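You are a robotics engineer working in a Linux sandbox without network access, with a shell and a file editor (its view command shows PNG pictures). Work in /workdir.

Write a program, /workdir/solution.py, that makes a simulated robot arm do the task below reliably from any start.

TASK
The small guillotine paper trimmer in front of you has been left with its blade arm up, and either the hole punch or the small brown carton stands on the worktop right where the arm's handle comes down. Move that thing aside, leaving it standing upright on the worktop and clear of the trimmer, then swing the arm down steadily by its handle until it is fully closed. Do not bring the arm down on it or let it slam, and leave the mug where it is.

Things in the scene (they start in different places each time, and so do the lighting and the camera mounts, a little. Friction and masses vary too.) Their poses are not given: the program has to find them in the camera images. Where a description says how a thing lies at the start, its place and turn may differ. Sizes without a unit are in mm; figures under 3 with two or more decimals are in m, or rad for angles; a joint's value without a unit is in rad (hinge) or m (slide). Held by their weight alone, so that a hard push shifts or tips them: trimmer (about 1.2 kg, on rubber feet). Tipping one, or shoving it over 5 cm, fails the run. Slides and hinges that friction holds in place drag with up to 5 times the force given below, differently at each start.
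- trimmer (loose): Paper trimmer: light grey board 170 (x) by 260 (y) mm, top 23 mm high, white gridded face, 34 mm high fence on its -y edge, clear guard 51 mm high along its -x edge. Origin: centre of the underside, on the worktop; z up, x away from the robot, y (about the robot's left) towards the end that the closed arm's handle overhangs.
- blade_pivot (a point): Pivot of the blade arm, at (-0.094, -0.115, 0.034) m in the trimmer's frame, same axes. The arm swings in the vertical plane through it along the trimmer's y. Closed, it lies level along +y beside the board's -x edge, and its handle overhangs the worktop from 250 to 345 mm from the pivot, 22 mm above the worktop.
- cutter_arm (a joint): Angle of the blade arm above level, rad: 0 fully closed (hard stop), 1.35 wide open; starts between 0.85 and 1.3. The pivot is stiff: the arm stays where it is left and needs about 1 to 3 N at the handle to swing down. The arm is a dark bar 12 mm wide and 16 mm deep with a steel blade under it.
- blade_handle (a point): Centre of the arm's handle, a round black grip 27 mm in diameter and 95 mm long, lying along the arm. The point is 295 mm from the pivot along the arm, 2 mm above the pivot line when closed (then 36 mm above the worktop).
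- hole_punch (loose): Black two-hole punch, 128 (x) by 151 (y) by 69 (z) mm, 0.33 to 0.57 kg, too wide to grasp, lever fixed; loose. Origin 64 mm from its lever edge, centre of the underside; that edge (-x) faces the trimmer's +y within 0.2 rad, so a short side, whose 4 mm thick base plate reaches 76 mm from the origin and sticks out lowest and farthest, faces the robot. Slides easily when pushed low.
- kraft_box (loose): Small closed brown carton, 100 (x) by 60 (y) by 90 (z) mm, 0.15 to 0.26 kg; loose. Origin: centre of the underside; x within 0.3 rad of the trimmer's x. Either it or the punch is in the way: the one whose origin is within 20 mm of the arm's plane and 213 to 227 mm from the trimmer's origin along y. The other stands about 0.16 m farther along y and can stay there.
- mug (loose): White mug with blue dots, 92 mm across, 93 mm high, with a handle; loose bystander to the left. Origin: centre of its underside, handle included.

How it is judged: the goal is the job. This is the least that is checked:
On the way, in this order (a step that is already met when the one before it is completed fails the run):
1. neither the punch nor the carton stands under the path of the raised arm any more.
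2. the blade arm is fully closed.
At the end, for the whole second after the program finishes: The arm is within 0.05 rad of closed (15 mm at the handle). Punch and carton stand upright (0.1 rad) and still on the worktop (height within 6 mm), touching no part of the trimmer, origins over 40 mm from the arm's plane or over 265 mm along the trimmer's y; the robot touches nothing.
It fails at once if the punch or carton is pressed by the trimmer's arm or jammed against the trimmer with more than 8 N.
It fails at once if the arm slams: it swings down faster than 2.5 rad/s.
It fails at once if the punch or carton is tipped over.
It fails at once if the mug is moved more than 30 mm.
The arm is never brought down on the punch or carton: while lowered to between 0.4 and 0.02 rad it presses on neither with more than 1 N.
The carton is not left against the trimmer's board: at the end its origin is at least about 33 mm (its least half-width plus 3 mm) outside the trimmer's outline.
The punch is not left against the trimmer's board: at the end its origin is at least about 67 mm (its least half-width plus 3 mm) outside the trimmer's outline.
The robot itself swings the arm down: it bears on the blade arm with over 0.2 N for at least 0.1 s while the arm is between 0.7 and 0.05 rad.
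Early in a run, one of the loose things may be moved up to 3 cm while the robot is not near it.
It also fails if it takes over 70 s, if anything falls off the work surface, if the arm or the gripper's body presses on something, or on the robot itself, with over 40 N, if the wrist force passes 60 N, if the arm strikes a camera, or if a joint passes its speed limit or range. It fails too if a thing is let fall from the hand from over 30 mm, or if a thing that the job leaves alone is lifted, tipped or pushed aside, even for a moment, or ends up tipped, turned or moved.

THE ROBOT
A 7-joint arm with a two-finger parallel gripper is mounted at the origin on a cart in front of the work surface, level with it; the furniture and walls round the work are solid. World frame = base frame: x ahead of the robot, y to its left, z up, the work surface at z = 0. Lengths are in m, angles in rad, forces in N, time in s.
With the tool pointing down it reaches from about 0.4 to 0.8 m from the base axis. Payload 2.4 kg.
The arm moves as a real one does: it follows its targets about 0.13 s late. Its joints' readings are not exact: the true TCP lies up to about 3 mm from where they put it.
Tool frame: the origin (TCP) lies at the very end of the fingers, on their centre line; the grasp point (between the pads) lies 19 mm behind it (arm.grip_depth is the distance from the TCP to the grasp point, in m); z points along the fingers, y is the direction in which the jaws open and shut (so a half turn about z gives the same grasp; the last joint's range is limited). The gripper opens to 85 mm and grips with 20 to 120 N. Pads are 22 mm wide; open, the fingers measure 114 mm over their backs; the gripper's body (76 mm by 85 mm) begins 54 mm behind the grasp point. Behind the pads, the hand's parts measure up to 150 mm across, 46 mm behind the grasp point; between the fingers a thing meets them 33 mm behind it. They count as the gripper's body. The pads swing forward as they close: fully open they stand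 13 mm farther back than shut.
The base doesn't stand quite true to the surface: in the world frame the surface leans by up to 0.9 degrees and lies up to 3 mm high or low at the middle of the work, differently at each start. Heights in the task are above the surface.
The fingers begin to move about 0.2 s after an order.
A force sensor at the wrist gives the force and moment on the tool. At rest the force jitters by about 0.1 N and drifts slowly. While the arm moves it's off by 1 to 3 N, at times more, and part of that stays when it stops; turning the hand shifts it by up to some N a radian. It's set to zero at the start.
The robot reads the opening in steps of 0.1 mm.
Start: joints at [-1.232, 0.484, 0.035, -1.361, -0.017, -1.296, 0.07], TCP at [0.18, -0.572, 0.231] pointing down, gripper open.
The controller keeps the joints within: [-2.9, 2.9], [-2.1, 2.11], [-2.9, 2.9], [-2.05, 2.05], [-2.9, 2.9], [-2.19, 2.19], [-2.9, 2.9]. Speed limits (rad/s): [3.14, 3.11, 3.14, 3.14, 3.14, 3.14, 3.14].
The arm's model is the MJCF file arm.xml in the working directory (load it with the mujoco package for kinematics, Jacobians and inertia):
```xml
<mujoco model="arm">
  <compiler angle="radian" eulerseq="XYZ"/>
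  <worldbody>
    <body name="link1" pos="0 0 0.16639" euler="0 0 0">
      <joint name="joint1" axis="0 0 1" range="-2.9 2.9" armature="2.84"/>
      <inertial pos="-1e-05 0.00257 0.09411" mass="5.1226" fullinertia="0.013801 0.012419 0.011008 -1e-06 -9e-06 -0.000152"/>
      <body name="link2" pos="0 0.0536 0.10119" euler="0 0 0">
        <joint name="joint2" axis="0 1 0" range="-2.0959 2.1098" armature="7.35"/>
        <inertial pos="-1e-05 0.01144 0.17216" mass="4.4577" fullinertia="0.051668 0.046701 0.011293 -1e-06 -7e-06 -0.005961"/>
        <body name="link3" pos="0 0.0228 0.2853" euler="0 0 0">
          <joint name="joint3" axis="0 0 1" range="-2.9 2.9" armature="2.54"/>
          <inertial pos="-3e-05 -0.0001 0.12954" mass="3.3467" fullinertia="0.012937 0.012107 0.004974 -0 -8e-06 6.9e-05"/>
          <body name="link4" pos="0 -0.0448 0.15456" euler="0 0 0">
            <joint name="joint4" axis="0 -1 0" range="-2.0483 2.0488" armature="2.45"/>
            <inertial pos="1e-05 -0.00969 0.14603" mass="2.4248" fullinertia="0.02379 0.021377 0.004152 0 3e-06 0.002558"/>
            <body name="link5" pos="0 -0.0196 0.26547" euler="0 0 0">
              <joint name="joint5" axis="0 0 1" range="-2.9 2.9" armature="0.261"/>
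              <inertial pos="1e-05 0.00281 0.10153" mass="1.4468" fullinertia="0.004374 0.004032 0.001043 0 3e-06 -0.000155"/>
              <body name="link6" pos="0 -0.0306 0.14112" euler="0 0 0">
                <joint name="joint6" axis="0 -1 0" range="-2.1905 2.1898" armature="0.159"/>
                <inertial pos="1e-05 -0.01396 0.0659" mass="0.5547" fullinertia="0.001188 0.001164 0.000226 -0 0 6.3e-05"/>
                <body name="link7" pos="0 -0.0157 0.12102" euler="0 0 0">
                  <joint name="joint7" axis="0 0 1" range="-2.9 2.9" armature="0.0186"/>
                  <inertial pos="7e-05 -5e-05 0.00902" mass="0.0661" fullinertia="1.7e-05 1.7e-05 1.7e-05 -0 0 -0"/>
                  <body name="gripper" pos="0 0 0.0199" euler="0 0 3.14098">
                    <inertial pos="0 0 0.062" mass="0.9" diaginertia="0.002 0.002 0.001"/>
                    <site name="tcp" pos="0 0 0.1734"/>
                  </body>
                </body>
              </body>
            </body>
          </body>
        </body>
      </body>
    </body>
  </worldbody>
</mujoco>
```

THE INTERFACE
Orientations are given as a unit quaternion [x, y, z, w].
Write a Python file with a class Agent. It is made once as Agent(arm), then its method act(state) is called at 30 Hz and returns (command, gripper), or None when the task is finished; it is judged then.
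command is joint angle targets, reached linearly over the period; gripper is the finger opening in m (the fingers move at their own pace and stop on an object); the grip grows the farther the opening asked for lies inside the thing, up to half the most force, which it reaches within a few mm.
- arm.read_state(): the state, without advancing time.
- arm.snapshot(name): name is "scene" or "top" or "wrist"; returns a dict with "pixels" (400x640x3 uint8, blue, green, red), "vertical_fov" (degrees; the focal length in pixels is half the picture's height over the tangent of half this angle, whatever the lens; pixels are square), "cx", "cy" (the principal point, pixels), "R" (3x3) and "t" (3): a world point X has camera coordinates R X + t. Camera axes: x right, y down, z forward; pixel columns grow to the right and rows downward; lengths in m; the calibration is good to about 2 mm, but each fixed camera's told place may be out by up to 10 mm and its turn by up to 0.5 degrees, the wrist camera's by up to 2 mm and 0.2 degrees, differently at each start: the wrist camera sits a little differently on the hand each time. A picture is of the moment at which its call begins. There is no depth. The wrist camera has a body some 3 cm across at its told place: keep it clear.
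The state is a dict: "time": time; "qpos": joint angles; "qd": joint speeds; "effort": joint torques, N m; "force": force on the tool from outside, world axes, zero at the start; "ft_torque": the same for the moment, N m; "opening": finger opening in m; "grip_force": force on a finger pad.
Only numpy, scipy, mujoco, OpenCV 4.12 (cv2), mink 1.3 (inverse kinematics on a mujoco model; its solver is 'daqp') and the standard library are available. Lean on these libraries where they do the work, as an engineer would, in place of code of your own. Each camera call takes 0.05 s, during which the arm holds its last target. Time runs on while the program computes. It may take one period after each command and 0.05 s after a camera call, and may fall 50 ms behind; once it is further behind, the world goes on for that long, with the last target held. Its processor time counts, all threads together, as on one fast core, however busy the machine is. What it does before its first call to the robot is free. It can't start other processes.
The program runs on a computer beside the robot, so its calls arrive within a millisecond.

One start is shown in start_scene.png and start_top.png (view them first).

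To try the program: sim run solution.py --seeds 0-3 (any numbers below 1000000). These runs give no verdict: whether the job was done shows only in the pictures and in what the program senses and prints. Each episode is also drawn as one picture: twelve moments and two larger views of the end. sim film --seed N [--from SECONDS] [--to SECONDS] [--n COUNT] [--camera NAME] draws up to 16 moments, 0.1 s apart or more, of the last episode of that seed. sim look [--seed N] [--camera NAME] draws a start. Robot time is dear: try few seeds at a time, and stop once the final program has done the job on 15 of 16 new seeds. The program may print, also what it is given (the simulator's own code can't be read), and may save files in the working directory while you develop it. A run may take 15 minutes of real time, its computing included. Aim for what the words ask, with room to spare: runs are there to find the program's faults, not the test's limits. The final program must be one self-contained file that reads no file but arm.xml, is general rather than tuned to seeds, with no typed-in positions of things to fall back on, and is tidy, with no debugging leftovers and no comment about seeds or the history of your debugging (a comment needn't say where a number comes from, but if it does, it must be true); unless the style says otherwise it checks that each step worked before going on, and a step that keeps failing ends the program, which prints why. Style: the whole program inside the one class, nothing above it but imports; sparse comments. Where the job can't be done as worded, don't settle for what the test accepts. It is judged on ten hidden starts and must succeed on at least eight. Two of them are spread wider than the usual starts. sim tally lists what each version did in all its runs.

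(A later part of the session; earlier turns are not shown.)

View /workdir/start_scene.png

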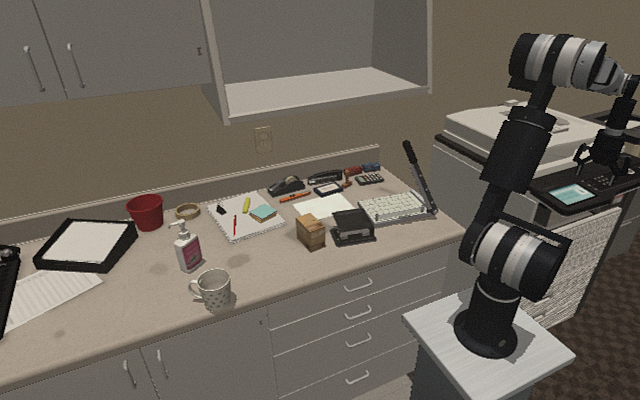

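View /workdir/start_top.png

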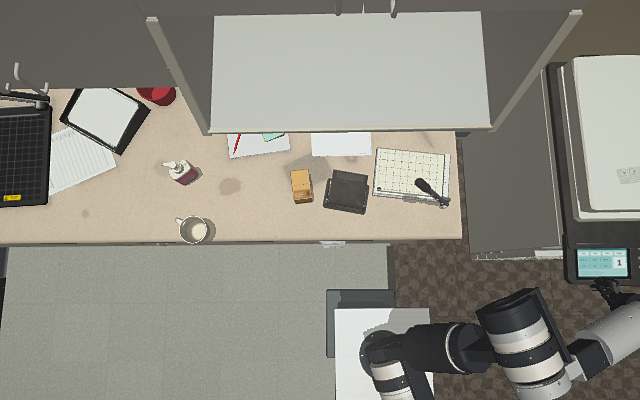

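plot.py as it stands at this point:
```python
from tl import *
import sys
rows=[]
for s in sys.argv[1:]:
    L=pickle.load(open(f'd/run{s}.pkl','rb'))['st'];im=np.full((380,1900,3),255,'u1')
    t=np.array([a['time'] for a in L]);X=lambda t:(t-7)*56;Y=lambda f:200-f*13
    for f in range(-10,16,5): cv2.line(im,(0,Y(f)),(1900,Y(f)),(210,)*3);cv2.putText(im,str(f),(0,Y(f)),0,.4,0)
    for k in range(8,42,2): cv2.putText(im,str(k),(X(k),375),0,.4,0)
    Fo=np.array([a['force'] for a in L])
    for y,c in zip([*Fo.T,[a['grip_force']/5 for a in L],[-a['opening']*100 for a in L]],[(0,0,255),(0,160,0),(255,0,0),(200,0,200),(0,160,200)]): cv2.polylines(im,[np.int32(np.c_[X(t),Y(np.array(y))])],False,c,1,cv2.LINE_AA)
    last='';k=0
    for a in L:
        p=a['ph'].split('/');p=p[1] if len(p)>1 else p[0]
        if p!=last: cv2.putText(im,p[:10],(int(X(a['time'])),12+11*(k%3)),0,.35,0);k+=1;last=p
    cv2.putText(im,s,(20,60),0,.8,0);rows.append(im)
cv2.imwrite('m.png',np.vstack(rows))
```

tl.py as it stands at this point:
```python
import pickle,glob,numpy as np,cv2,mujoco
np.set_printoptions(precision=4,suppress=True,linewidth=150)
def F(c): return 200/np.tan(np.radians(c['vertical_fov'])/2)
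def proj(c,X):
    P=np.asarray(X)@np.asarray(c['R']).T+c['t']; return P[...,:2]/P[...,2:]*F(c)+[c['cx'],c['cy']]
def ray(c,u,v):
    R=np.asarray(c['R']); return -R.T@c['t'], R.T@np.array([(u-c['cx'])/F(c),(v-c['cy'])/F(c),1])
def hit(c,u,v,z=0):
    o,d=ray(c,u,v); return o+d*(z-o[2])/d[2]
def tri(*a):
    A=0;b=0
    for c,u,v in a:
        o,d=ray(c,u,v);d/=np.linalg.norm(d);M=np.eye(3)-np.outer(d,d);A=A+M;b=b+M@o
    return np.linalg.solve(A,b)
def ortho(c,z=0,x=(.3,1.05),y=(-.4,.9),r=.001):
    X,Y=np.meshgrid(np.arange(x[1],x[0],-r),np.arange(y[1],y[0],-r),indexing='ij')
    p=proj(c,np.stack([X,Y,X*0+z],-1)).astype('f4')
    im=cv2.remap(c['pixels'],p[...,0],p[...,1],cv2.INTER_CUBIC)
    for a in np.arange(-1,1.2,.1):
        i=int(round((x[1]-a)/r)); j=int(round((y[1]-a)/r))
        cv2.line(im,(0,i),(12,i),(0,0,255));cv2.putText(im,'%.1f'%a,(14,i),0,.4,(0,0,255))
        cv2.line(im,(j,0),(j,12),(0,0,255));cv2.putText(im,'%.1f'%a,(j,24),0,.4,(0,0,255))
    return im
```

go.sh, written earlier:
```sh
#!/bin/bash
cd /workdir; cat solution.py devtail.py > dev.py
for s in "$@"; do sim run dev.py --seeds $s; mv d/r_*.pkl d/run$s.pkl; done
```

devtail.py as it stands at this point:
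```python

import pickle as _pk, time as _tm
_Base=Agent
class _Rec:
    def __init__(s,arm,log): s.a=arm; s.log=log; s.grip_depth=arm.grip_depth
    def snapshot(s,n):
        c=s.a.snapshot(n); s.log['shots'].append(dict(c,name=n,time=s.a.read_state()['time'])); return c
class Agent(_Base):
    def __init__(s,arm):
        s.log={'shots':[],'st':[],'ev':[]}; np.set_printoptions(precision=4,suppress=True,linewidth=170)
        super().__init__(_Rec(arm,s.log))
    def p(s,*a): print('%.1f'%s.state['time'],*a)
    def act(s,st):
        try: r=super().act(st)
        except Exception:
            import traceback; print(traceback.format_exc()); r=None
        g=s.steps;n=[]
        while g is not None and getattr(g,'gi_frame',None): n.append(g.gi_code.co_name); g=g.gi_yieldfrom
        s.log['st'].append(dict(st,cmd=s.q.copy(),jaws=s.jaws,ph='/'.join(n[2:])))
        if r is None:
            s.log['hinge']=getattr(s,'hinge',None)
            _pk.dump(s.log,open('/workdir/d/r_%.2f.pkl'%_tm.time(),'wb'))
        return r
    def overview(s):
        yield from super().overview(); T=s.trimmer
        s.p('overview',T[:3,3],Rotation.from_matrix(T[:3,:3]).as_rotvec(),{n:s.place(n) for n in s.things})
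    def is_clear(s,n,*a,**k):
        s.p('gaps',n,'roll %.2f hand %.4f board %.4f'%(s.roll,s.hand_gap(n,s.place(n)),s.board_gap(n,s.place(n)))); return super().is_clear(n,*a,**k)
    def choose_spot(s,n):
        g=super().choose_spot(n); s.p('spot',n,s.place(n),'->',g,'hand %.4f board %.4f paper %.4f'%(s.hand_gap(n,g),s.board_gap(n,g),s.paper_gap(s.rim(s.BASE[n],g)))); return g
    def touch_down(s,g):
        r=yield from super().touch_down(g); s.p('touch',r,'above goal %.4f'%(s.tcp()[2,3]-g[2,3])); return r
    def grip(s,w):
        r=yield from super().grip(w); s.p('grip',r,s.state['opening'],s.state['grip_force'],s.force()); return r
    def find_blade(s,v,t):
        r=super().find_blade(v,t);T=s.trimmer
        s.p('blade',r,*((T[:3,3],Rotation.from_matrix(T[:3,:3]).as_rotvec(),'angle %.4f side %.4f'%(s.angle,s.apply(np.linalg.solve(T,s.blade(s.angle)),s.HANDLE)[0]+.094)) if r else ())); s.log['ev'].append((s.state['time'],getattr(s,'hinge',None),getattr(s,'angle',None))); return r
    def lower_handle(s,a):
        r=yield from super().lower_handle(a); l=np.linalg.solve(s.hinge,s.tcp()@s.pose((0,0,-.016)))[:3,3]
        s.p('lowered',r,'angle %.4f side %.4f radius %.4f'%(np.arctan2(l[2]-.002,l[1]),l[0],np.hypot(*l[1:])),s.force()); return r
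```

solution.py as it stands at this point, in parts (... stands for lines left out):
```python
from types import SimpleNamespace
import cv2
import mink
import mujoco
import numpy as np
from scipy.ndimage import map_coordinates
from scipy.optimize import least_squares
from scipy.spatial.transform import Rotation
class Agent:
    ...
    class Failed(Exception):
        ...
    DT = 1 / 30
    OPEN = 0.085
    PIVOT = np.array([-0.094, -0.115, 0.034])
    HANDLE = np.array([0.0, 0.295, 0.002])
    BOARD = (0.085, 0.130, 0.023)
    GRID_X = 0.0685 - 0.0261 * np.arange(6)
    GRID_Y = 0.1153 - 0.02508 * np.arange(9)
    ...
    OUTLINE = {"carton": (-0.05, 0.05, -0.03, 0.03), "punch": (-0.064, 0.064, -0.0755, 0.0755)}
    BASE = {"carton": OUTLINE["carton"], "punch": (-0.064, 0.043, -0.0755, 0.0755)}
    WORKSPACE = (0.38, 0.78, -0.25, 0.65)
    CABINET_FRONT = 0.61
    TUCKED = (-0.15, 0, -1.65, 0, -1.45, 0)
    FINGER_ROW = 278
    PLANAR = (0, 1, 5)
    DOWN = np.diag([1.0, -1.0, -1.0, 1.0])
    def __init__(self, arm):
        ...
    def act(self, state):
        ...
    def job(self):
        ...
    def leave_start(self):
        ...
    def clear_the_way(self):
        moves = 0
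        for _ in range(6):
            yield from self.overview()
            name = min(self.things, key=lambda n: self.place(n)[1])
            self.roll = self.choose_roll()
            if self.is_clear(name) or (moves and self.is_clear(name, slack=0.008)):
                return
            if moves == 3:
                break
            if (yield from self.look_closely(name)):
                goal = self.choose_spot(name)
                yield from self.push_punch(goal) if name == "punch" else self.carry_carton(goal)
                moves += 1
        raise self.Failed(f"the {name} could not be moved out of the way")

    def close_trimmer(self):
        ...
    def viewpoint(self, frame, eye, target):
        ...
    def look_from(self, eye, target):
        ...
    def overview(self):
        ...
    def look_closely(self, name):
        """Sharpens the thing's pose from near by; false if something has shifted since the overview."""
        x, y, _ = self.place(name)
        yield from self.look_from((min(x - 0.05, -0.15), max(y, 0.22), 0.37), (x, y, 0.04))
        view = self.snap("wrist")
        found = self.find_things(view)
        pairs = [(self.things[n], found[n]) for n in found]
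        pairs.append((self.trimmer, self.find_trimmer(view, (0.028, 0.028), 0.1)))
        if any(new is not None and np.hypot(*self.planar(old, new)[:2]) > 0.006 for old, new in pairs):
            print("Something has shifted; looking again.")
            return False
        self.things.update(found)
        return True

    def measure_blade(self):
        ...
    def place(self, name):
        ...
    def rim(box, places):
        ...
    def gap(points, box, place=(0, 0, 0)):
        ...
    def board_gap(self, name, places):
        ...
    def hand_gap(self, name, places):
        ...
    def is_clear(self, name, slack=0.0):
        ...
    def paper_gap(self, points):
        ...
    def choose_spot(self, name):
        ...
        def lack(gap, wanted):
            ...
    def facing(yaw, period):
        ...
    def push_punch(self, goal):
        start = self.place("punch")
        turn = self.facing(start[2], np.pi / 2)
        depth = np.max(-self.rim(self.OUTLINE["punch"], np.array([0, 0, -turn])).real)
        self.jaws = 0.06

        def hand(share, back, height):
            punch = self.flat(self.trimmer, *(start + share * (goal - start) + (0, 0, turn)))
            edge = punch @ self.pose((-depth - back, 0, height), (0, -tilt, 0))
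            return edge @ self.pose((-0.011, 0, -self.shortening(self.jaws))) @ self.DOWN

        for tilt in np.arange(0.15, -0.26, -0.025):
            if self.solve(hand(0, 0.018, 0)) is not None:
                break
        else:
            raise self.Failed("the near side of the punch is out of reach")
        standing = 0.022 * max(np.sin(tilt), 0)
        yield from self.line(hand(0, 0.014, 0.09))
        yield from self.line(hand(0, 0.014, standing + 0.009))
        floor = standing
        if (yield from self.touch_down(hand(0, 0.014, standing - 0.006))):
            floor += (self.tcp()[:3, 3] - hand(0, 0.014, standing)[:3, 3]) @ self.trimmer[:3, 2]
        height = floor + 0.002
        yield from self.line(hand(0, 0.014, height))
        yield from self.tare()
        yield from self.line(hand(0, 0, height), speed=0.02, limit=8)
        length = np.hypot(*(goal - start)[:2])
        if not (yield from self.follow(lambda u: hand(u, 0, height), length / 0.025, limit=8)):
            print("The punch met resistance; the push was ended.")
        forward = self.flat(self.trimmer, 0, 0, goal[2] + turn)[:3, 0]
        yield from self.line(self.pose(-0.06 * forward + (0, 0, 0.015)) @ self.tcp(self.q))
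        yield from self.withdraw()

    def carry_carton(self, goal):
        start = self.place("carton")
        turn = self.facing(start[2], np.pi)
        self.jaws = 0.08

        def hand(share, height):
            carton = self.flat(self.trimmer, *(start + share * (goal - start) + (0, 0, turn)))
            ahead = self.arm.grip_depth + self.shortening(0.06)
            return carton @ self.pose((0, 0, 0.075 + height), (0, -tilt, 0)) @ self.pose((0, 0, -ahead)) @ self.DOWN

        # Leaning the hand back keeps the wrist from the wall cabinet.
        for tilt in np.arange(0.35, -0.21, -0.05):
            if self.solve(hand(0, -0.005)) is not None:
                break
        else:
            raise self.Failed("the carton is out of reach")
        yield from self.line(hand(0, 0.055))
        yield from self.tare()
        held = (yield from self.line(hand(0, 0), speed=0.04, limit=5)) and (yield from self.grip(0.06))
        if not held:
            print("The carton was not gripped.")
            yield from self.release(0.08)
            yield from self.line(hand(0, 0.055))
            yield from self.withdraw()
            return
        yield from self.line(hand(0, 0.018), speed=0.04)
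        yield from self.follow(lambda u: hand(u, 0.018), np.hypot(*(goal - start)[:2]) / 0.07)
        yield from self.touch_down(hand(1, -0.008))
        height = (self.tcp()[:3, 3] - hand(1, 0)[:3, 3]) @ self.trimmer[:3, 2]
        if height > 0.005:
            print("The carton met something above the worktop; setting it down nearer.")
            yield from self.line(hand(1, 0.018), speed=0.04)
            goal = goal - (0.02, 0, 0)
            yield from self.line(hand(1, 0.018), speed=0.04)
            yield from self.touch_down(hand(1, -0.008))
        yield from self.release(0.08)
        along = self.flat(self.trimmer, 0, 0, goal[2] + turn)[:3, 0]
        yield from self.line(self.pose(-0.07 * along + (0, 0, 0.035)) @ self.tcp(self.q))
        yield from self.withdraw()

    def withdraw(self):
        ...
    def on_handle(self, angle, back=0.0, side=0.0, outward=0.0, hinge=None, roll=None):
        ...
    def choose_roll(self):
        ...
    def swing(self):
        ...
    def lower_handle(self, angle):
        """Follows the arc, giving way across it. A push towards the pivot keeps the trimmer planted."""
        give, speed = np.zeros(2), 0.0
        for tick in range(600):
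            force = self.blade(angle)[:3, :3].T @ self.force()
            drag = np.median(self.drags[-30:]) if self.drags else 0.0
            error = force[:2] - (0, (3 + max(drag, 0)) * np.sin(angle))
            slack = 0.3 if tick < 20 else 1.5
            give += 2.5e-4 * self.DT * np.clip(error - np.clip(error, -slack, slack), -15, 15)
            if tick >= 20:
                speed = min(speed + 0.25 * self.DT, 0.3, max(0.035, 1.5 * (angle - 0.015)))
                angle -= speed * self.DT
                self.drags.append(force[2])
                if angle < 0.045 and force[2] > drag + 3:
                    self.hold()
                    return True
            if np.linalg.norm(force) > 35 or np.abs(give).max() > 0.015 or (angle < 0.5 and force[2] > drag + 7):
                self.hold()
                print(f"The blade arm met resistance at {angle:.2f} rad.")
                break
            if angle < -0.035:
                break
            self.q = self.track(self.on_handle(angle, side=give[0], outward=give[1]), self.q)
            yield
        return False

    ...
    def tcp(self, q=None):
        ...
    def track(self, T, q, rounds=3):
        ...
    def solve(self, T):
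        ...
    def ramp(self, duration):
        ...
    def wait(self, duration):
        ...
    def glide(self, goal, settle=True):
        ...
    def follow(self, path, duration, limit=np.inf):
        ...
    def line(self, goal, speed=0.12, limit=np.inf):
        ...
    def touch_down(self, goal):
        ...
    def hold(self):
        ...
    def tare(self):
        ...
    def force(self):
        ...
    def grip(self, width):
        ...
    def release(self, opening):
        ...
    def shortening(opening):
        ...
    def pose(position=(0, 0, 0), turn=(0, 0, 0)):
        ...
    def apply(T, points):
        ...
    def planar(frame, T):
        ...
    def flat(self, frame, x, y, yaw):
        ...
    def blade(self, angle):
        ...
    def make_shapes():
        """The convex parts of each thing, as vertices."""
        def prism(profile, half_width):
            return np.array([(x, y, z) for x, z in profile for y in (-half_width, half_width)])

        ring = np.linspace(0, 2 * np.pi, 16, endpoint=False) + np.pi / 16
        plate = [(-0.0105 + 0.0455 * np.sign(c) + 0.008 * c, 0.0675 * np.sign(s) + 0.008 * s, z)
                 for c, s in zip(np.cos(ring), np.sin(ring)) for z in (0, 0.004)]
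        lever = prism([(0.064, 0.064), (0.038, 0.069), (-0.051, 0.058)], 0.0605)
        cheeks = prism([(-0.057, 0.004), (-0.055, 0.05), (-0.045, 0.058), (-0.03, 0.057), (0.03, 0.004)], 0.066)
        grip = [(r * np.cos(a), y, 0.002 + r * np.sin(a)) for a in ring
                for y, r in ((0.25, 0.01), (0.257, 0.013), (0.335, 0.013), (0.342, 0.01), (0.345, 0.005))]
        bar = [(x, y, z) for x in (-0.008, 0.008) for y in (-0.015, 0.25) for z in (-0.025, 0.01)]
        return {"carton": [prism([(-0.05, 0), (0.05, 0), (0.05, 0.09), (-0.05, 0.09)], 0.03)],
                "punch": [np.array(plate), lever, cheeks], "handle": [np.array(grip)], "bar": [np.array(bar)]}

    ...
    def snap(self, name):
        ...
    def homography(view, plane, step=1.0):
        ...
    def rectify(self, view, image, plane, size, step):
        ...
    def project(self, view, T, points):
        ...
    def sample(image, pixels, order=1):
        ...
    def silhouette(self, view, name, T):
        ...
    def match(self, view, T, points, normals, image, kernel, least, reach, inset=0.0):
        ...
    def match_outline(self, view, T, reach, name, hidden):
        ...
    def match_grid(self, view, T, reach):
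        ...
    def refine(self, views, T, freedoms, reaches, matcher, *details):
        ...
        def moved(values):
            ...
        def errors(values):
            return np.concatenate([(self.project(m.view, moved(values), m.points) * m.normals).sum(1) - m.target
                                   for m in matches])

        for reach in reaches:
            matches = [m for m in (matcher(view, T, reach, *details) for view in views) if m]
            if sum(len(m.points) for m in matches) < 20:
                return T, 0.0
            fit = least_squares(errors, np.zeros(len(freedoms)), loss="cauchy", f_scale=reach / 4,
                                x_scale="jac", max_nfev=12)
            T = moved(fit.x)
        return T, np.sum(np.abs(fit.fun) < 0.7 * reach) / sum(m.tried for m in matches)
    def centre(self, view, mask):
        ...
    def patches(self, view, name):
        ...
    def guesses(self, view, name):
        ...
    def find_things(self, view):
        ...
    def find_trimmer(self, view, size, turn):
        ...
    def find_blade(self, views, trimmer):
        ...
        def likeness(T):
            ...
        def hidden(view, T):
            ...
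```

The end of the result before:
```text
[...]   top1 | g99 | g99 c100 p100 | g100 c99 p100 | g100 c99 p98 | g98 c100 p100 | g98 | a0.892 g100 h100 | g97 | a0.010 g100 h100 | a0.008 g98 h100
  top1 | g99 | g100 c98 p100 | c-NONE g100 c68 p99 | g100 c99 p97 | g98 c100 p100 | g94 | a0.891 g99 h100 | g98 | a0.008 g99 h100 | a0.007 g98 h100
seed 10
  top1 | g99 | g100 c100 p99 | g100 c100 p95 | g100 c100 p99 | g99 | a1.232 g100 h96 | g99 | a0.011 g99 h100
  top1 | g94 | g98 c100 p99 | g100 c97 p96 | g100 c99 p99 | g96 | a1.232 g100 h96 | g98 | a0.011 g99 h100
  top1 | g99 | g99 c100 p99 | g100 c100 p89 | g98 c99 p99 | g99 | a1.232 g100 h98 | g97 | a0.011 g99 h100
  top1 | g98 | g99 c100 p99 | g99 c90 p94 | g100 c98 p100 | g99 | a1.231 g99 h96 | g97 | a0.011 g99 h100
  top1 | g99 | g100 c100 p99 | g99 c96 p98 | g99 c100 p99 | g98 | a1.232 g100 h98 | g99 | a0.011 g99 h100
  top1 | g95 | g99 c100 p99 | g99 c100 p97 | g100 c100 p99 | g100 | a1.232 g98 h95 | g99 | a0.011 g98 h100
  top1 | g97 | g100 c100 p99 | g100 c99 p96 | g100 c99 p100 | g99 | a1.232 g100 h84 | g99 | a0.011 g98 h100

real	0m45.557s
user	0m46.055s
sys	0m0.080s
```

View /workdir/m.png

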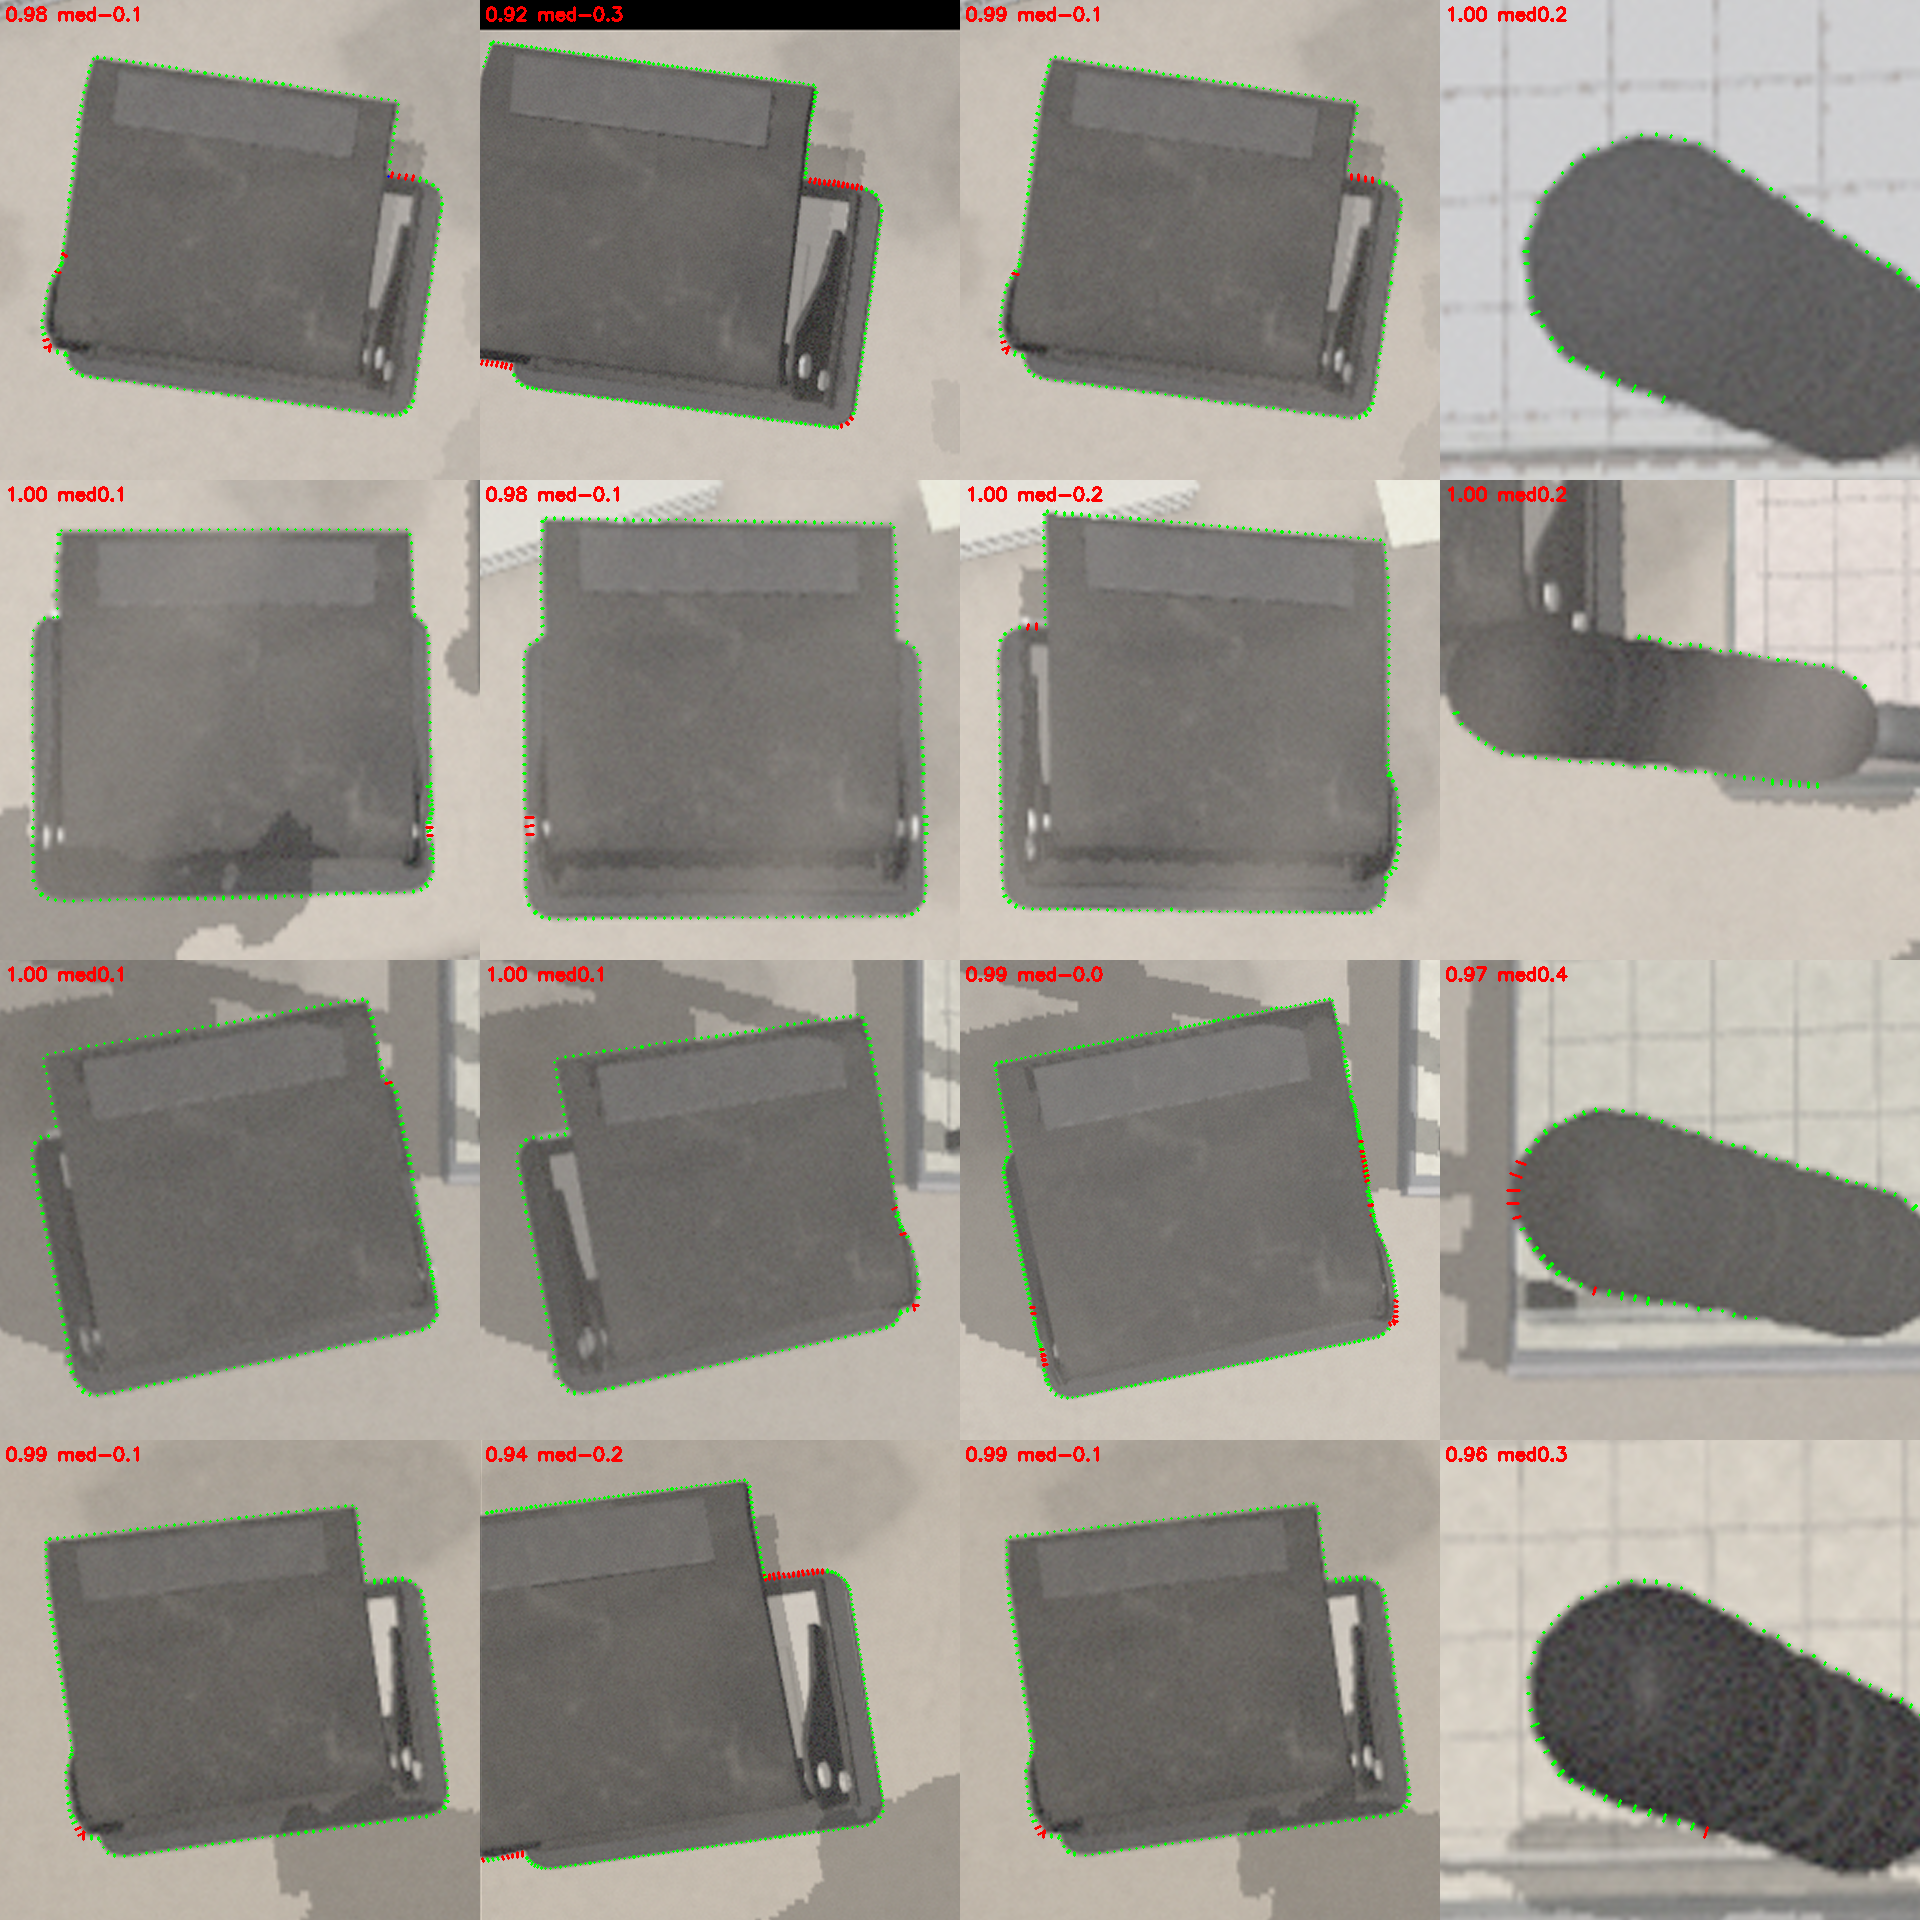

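```bash
cd /workdir; python - <<'E'
s=open('/workdir/solution.py').read()
def R(a,b):
    global s
    assert s.count(a)==1,a
    s=s.replace(a,b)
R("(0.335, 0.013), (0.342, 0.01), (0.345, 0.005)","(0.336, 0.013), (0.343, 0.01), (0.346, 0.005)")
R("""        moves = 0
        for _ in range(6):
""","""        moves = 0
        for look in range(6):
""")
R("if (yield from self.look_closely(name)):","if (yield from self.look_closely(name)) or look >= 2:")
R("""        if any(new is not None and np.hypot(*self.planar(old, new)[:2]) > 0.006 for old, new in pairs):
            print("Something has shifted; looking again.")
            return False
        self.things.update(found)
        return True
""","""        self.things[name] = found.get(name, self.things[name])
        return all(new is None or np.hypot(*self.planar(old, new)[:2]) < 0.006 for old, new in pairs)
""")
open('/workdir/solution.py','w').write(s)
E
cat > fault.py <<'E'

_B2=Agent
class Agent(_B2):
    n=0;k=0;sw=0
    def overview(s):
        yield from super().overview(); s.n+=1
        if s.n==1 and s.place('punch')[1]<.3: s.things['punch']=s.pose((.02,.015,0))@s.things['punch']
    def choose_spot(s,n):
        g=super().choose_spot(n);s.k+=1;st=s.place(n)
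        if n=='punch': g=st+.55*(g-st) if s.k==1 else g+(.05,0,0)
        elif s.k==1: g=np.array([*s.planar(s.trimmer,s.pose((.655,.36,0)))[:2],g[2]]); s.p('bad goal',g)
        return g
    def lower_handle(s,a):
        s.sw+=1;it=super().lower_handle(a)
        if s.sw>1 or s.place('punch')[1]<.3: return (yield from it)
        for _ in it:
            if s.tcp(s.q)[2,3]<.06: yield from s.wait(.3); return False
            yield
E
for s in 15 13; do cat solution.py devtail.py fault.py > faulty.py; sim run faulty.py --seeds $s; mv d/r_*.pkl d/runf$s.pkl; done; python plot.py f15 f13
```

View /workdir/m.png

```text
seed 15: ran (62.6 s, 1.4 s of it while the program computed)
  peaks (forces smoothed over 0.04 s; joint_speed as a share of its limit): {'wrist_N': 9.81, 'joint_speed': 0.43}
  printed:
    6.3 overview [ 0.5639  0.0823 -0.003 ] [ 0.0142  0.001  -0.2067] {'carton': array([-0.088 ,  0.3913,  0.2081]), 'punch': array([-0.0925,  0.2158, -0.0598])}
    6.3 gaps punch roll 0.30 hand -0.0519 board 0.0254
    9.2 overview [ 0.5639  0.0826 -0.0024] [ 0.0163 -0.0021 -0.2059] {'carton': array([-0.0875,  0.3908,  0.2061]), 'punch': array([-0.0922,  0.2156, -0.0602])}
    9.2 gaps punch roll 0.30 hand -0.0517 board 0.0064
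    10.7 spot punch [-0.0919  0.2152 -0.0595] -> [0.016  0.236  0.0605] hand 0.0196 board 0.0268 paper 0.0168
    14.9 touch True above goal 0.0049
    22.7 overview [ 0.5638  0.0825 -0.0026] [ 0.0152  0.0002 -0.2063] {'carton': array([-0.0877,  0.3909,  0.2066]), 'punch': array([-0.0356,  0.2261,  0.0042])}
    22.7 gaps punch roll 0.30 hand -0.0319 board 0.0204
    22.7 gaps punch roll 0.30 hand -0.0319 board 0.0204
    24.3 spot punch [-0.0357  0.2259  0.0056] -> [0.016  0.236  0.0056] hand 0.0195 board 0.0301 paper 0.0140
    28.4 touch True above goal 0.0052
    38.0 overview [ 0.5639  0.0825 -0.0027] [ 0.0153 -0.0023 -0.2056] {'carton': array([-0.0874,  0.3911,  0.206 ]), 'punch': array([0.063 , 0.2355, 0.0003])}
    38.0 gaps punch roll 0.30 hand 0.0665 board 0.0300
    40.7 blade True [ 0.5642  0.0829 -0.0029] [ 0.0185 -0.0077 -0.2048] angle 1.2579 side 0.0021
    47.8 grip True 0.023647 58.31189611941227 [-5.6232 -0.4546  5.116 ]
    55.2 lowered True angle -0.0042 side -0.0002 radius 0.2920 [ 0.3519 -1.4739  5.6017]
    61.1 blade True [ 0.564   0.0832 -0.0028] [ 0.0182 -0.0017 -0.2025] angle 0.0026 side -0.0003
    Done: the way was cleared and the blade arm is closed.
seed 15 drawn, picture: /workdir/pics/film_17_15.png
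1 run
seed 13: ran (59.2 s, 1.03 s of it while the program computed)
  peaks (forces smoothed over 0.04 s; joint_speed as a share of its limit): {'wrist_N': 10.66, 'joint_speed': 0.43}
  printed:
    6.1 overview [0.563  0.1058 0.0018] [ 0.0039  0.0056 -0.1305] {'carton': array([-0.1071,  0.227 ,  0.1884]), 'punch': array([-0.0609,  0.3901, -0.1992])}
    6.1 gaps carton roll 0.30 hand -0.0469 board 0.0695
    7.6 spot carton [-0.1077  0.227   0.1886] -> [0.024  0.216  0.1286] hand 0.0186 board 0.0498 paper 0.0321
    7.6 bad goal [0.0582 0.264  0.1286]
    12.5 grip True 0.059385 64.58624839782715 [-1.9309  0.0665 10.1983]
    18.5 touch True above goal 0.0083
    22.8 overview [0.5629 0.1057 0.0016] [ 0.0022  0.0068 -0.1312] {'carton': array([0.0601, 0.2626, 0.125 ]), 'punch': array([-0.0611,  0.3903, -0.1989])}
    22.8 gaps carton roll 0.30 hand 0.0602 board 0.0966
    25.1 blade True [0.5635 0.1059 0.0005] [ 0.0036  0.0062 -0.1313] angle 1.2032 side -0.0009
    32.1 grip True 0.023433 58.3726981102609 [-6.3924 -0.5365  5.1381]
    43.0 blade True [0.5636 0.1056 0.0006] [ 0.0046  0.0067 -0.1323] angle 0.1173 side -0.0006
    48.8 grip True 0.02354 58.52019985611012 [-4.0475  3.4719  2.0632]
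    51.9 lowered True angle 0.0023 side -0.0004 radius 0.2951 [-1.0027 -2.6734  6.0214]
    57.7 blade True [0.5642 0.1051 0.0007] [ 0.0011  0.0073 -0.1368] angle 0.0022 side -0.0006
    Done: the way was cleared and the blade arm is closed.
seed 13 drawn, picture: /workdir/pics/film_18_13.png
1 run
```

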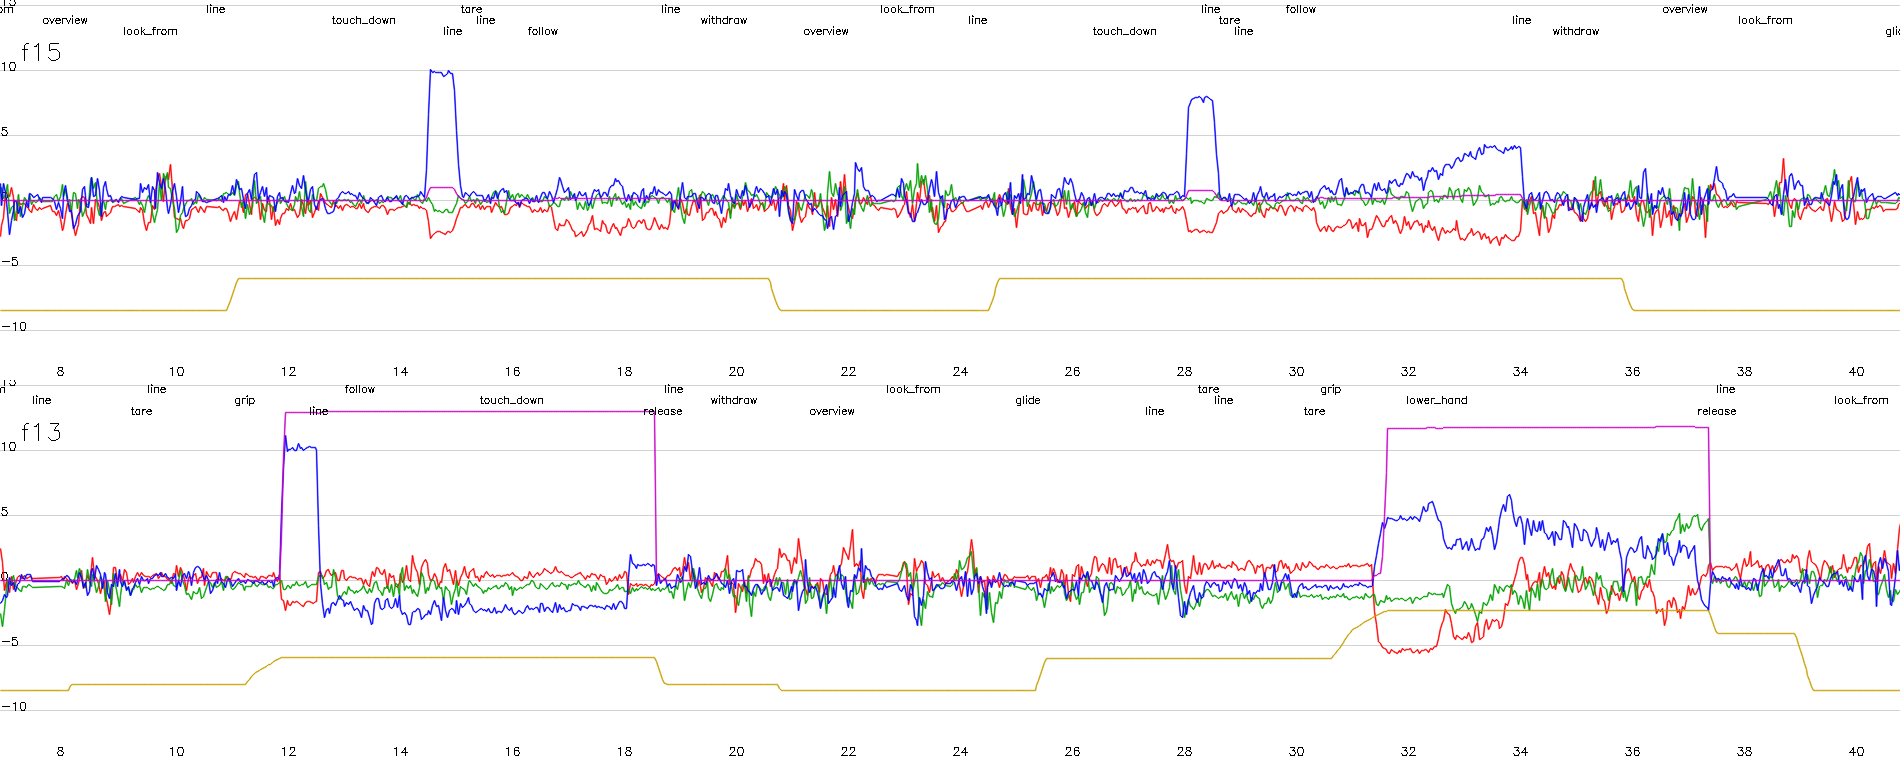

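```bash
cd /workdir; python - <<'E'
s=open('/workdir/solution.py').read()
def R(a,b,n=1):
    global s
    assert s.count(a)==n,a
    s=s.replace(a,b)
R("""        length = np.hypot(*(goal - start)[:2])
        if not (yield from self.follow(lambda u: hand(u, 0, height), length / 0.025, limit=8)):
""","""
        def push(share):
            nonlocal height
            height = min(height + 2e-4 * self.DT * max(self.force()[2] - 0.7, 0), floor + 0.004)
            return hand(share, 0, height)

        if not (yield from self.follow(push, np.hypot(*(goal - start)[:2]) / 0.025, limit=8)):
""")
R("self.jaws = 0.08\n","self.jaws = opening = 0.077\n")
R("self.release(0.08)","self.release(opening)",2)
R("tick < 20","tick < 30");R("tick >= 20","tick >= 30")
R("""            T = moved(fit.x)
""","""            if np.abs(fit.x).max() > 0.4:
                return T, 0.0
            T = moved(fit.x)
""")
open('/workdir/solution.py','w').write(s)
E
sed -i "s/s.p('lowered',r,/s.p('lowered',r,'drag %.1f'%np.median(s.drags),/" devtail.py
python - <<'E'
import sys;sys.path.insert(0,'/workdir')
import os;os.chdir('/workdir')
from tl import *
exec(open('solution.py').read())
class A:
    def snapshot(s,n): return d[n]
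for k in (4,5,8,11,13,17,20,23):
    d=pickle.load(open(f'd/s{k}.pkl','rb'));g=Agent(A());print(k,[[p[1] for p in g.patches(g.snap(n),'carton')] for n in('top','scene')])
E
./go.sh 11 8 12 | grep -v -E "drawn|^1 run|printed"; python plot.py 11 8 12
```

View /workdir/m.png

```text
4 [[array([0.4872, 0.23  ])], [array([0.4888, 0.2301])]]
5 [[array([0.5389, 0.4407])], [array([0.538 , 0.4467])]]
8 [[array([0.4796, 0.4581])], [array([0.487 , 0.4575])]]
11 [[array([0.6031, 0.3116])], [array([0.5921, 0.3177])]]
13 [[array([0.4956, 0.3524])], [array([0.4812, 0.3433])]]
17 [[array([0.5464, 0.301 ])], [array([0.5567, 0.3037])]]
20 [[array([0.5432, 0.3467])], [array([0.5457, 0.3446])]]
23 [[array([0.4876, 0.1693])], [array([0.4759, 0.176 ])]]
seed 11: ran (44.17 s, 0.67 s of it while the program computed)
  peaks (forces smoothed over 0.04 s; joint_speed as a share of its limit): {'wrist_N': 9.9, 'joint_speed': 0.42}
    5.8 overview [ 0.5927 -0.078  -0.001 ] [-0.0049 -0.0081 -0.2127] {'carton': array([-0.058 ,  0.3856,  0.0069]), 'punch': array([-0.1054,  0.2269, -0.1504])}
    5.8 gaps punch roll 0.30 hand -0.0505 board 0.0127
    7.2 spot punch [-0.1055  0.227  -0.1463] -> [0.016  0.24   0.0337] hand 0.0197 board 0.0324 paper 0.0880
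    11.1 touch True above goal 0.0076
    21.1 overview [ 0.5926 -0.0777 -0.0005] [-0.0033 -0.0085 -0.2125] {'carton': array([-0.0581,  0.3852,  0.0081]), 'punch': array([0.0123, 0.2379, 0.0279])}
    21.1 gaps punch roll 0.30 hand 0.0158 board 0.0306
    23.7 blade True [ 0.5925 -0.0778 -0.0004] [-0.0067 -0.0043 -0.2135] angle 0.9466 side -0.0014
    30.5 grip True 0.023433 58.47313512598703 [-1.7688 -0.362   3.7104]
    36.8 lowered True drag 1.8 angle 0.0118 side -0.0001 radius 0.2956 [-2.4982  1.8545  5.0678]
    42.7 blade True [ 0.5926 -0.0778 -0.0004] [-0.0056 -0.0062 -0.2128] angle 0.0019 side -0.0004
    Done: the way was cleared and the blade arm is closed.
seed 8: ran (44.2 s, 0.67 s of it while the program computed)
  peaks (forces smoothed over 0.04 s; joint_speed as a share of its limit): {'wrist_N': 11.41, 'joint_speed': 0.43}
    6.4 overview [0.6086 0.0854 0.0001] [-0.0019  0.0019  0.0524] {'carton': array([-0.1089,  0.384 , -0.147 ]), 'punch': array([-0.0835,  0.2193, -0.0523])}
    6.4 gaps punch roll 0.30 hand -0.0501 board 0.0106
    7.9 spot punch [-0.0834  0.2194 -0.0476] -> [0.016  0.24   0.1324] hand 0.0201 board 0.0267 paper 0.0489
    11.8 touch True above goal 0.0072
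    21.2 overview [0.6083 0.0858 0.0009] [0.0002 0.0044 0.0532] {'carton': array([-0.1086,  0.3833, -0.1449]), 'punch': array([0.0141, 0.2383, 0.1233])}
    21.2 gaps punch roll 0.30 hand 0.0180 board 0.0255
    23.7 blade True [ 0.609   0.0858 -0.0002] [-0.0014  0.0013  0.053 ] angle 0.9201 side 0.0001
    30.5 grip True 0.02354 58.43847949538031 [-3.6165 -1.0711  3.2596]
    36.9 lowered True drag 1.7 angle 0.0055 side -0.0005 radius 0.2943 [-3.5024  2.5554  6.6172]
    42.7 blade True [ 0.609   0.0857 -0.0001] [-0.0032  0.0016  0.0504] angle 0.0086 side -0.0008
    Done: the way was cleared and the blade arm is closed.
seed 12: ran (45.94 s, 0.97 s of it while the program computed)
  peaks (forces smoothed over 0.04 s; joint_speed as a share of its limit): {'wrist_N': 10.05, 'joint_speed': 0.42}
    6.0 overview [0.5783 0.0767 0.0042] [-0.0031 -0.0113 -0.1595] {'carton': array([-0.0989,  0.217 ,  0.0251]), 'punch': array([-0.0619,  0.3885, -0.1545])}
    6.0 gaps carton roll 0.30 hand -0.0493 board 0.0573
    7.5 spot carton [-0.0989  0.2163  0.0255] -> [0.024  0.216  0.0255] hand 0.0211 board 0.0547 paper 0.0180
    12.3 grip True 0.059385 63.37601065635681 [-1.8973  0.878   9.7454]
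    17.6 touch True above goal 0.0086
    21.5 overview [0.5784 0.0766 0.0042] [-0.0036 -0.0099 -0.1594] {'carton': array([0.0249, 0.2172, 0.0234]), 'punch': array([-0.0619,  0.3885, -0.154 ])}
    21.5 gaps carton roll 0.30 hand 0.0221 board 0.0560
    23.8 blade True [0.5787 0.0772 0.0041] [-0.0029 -0.0108 -0.1588] angle 1.2790 side -0.0006
    30.8 grip True 0.02354 58.4780555286784 [-4.5125 -1.2081  2.3469]
    38.6 lowered True drag 1.6 angle 0.0004 side -0.0010 radius 0.2940 [-3.6619  2.3266  5.303 ]
    44.5 blade True [0.5795 0.0769 0.0037] [-0.0044 -0.0151 -0.1603] angle 0.0107 side -0.0009
    Done: the way was cleared and the blade arm is closed.
```

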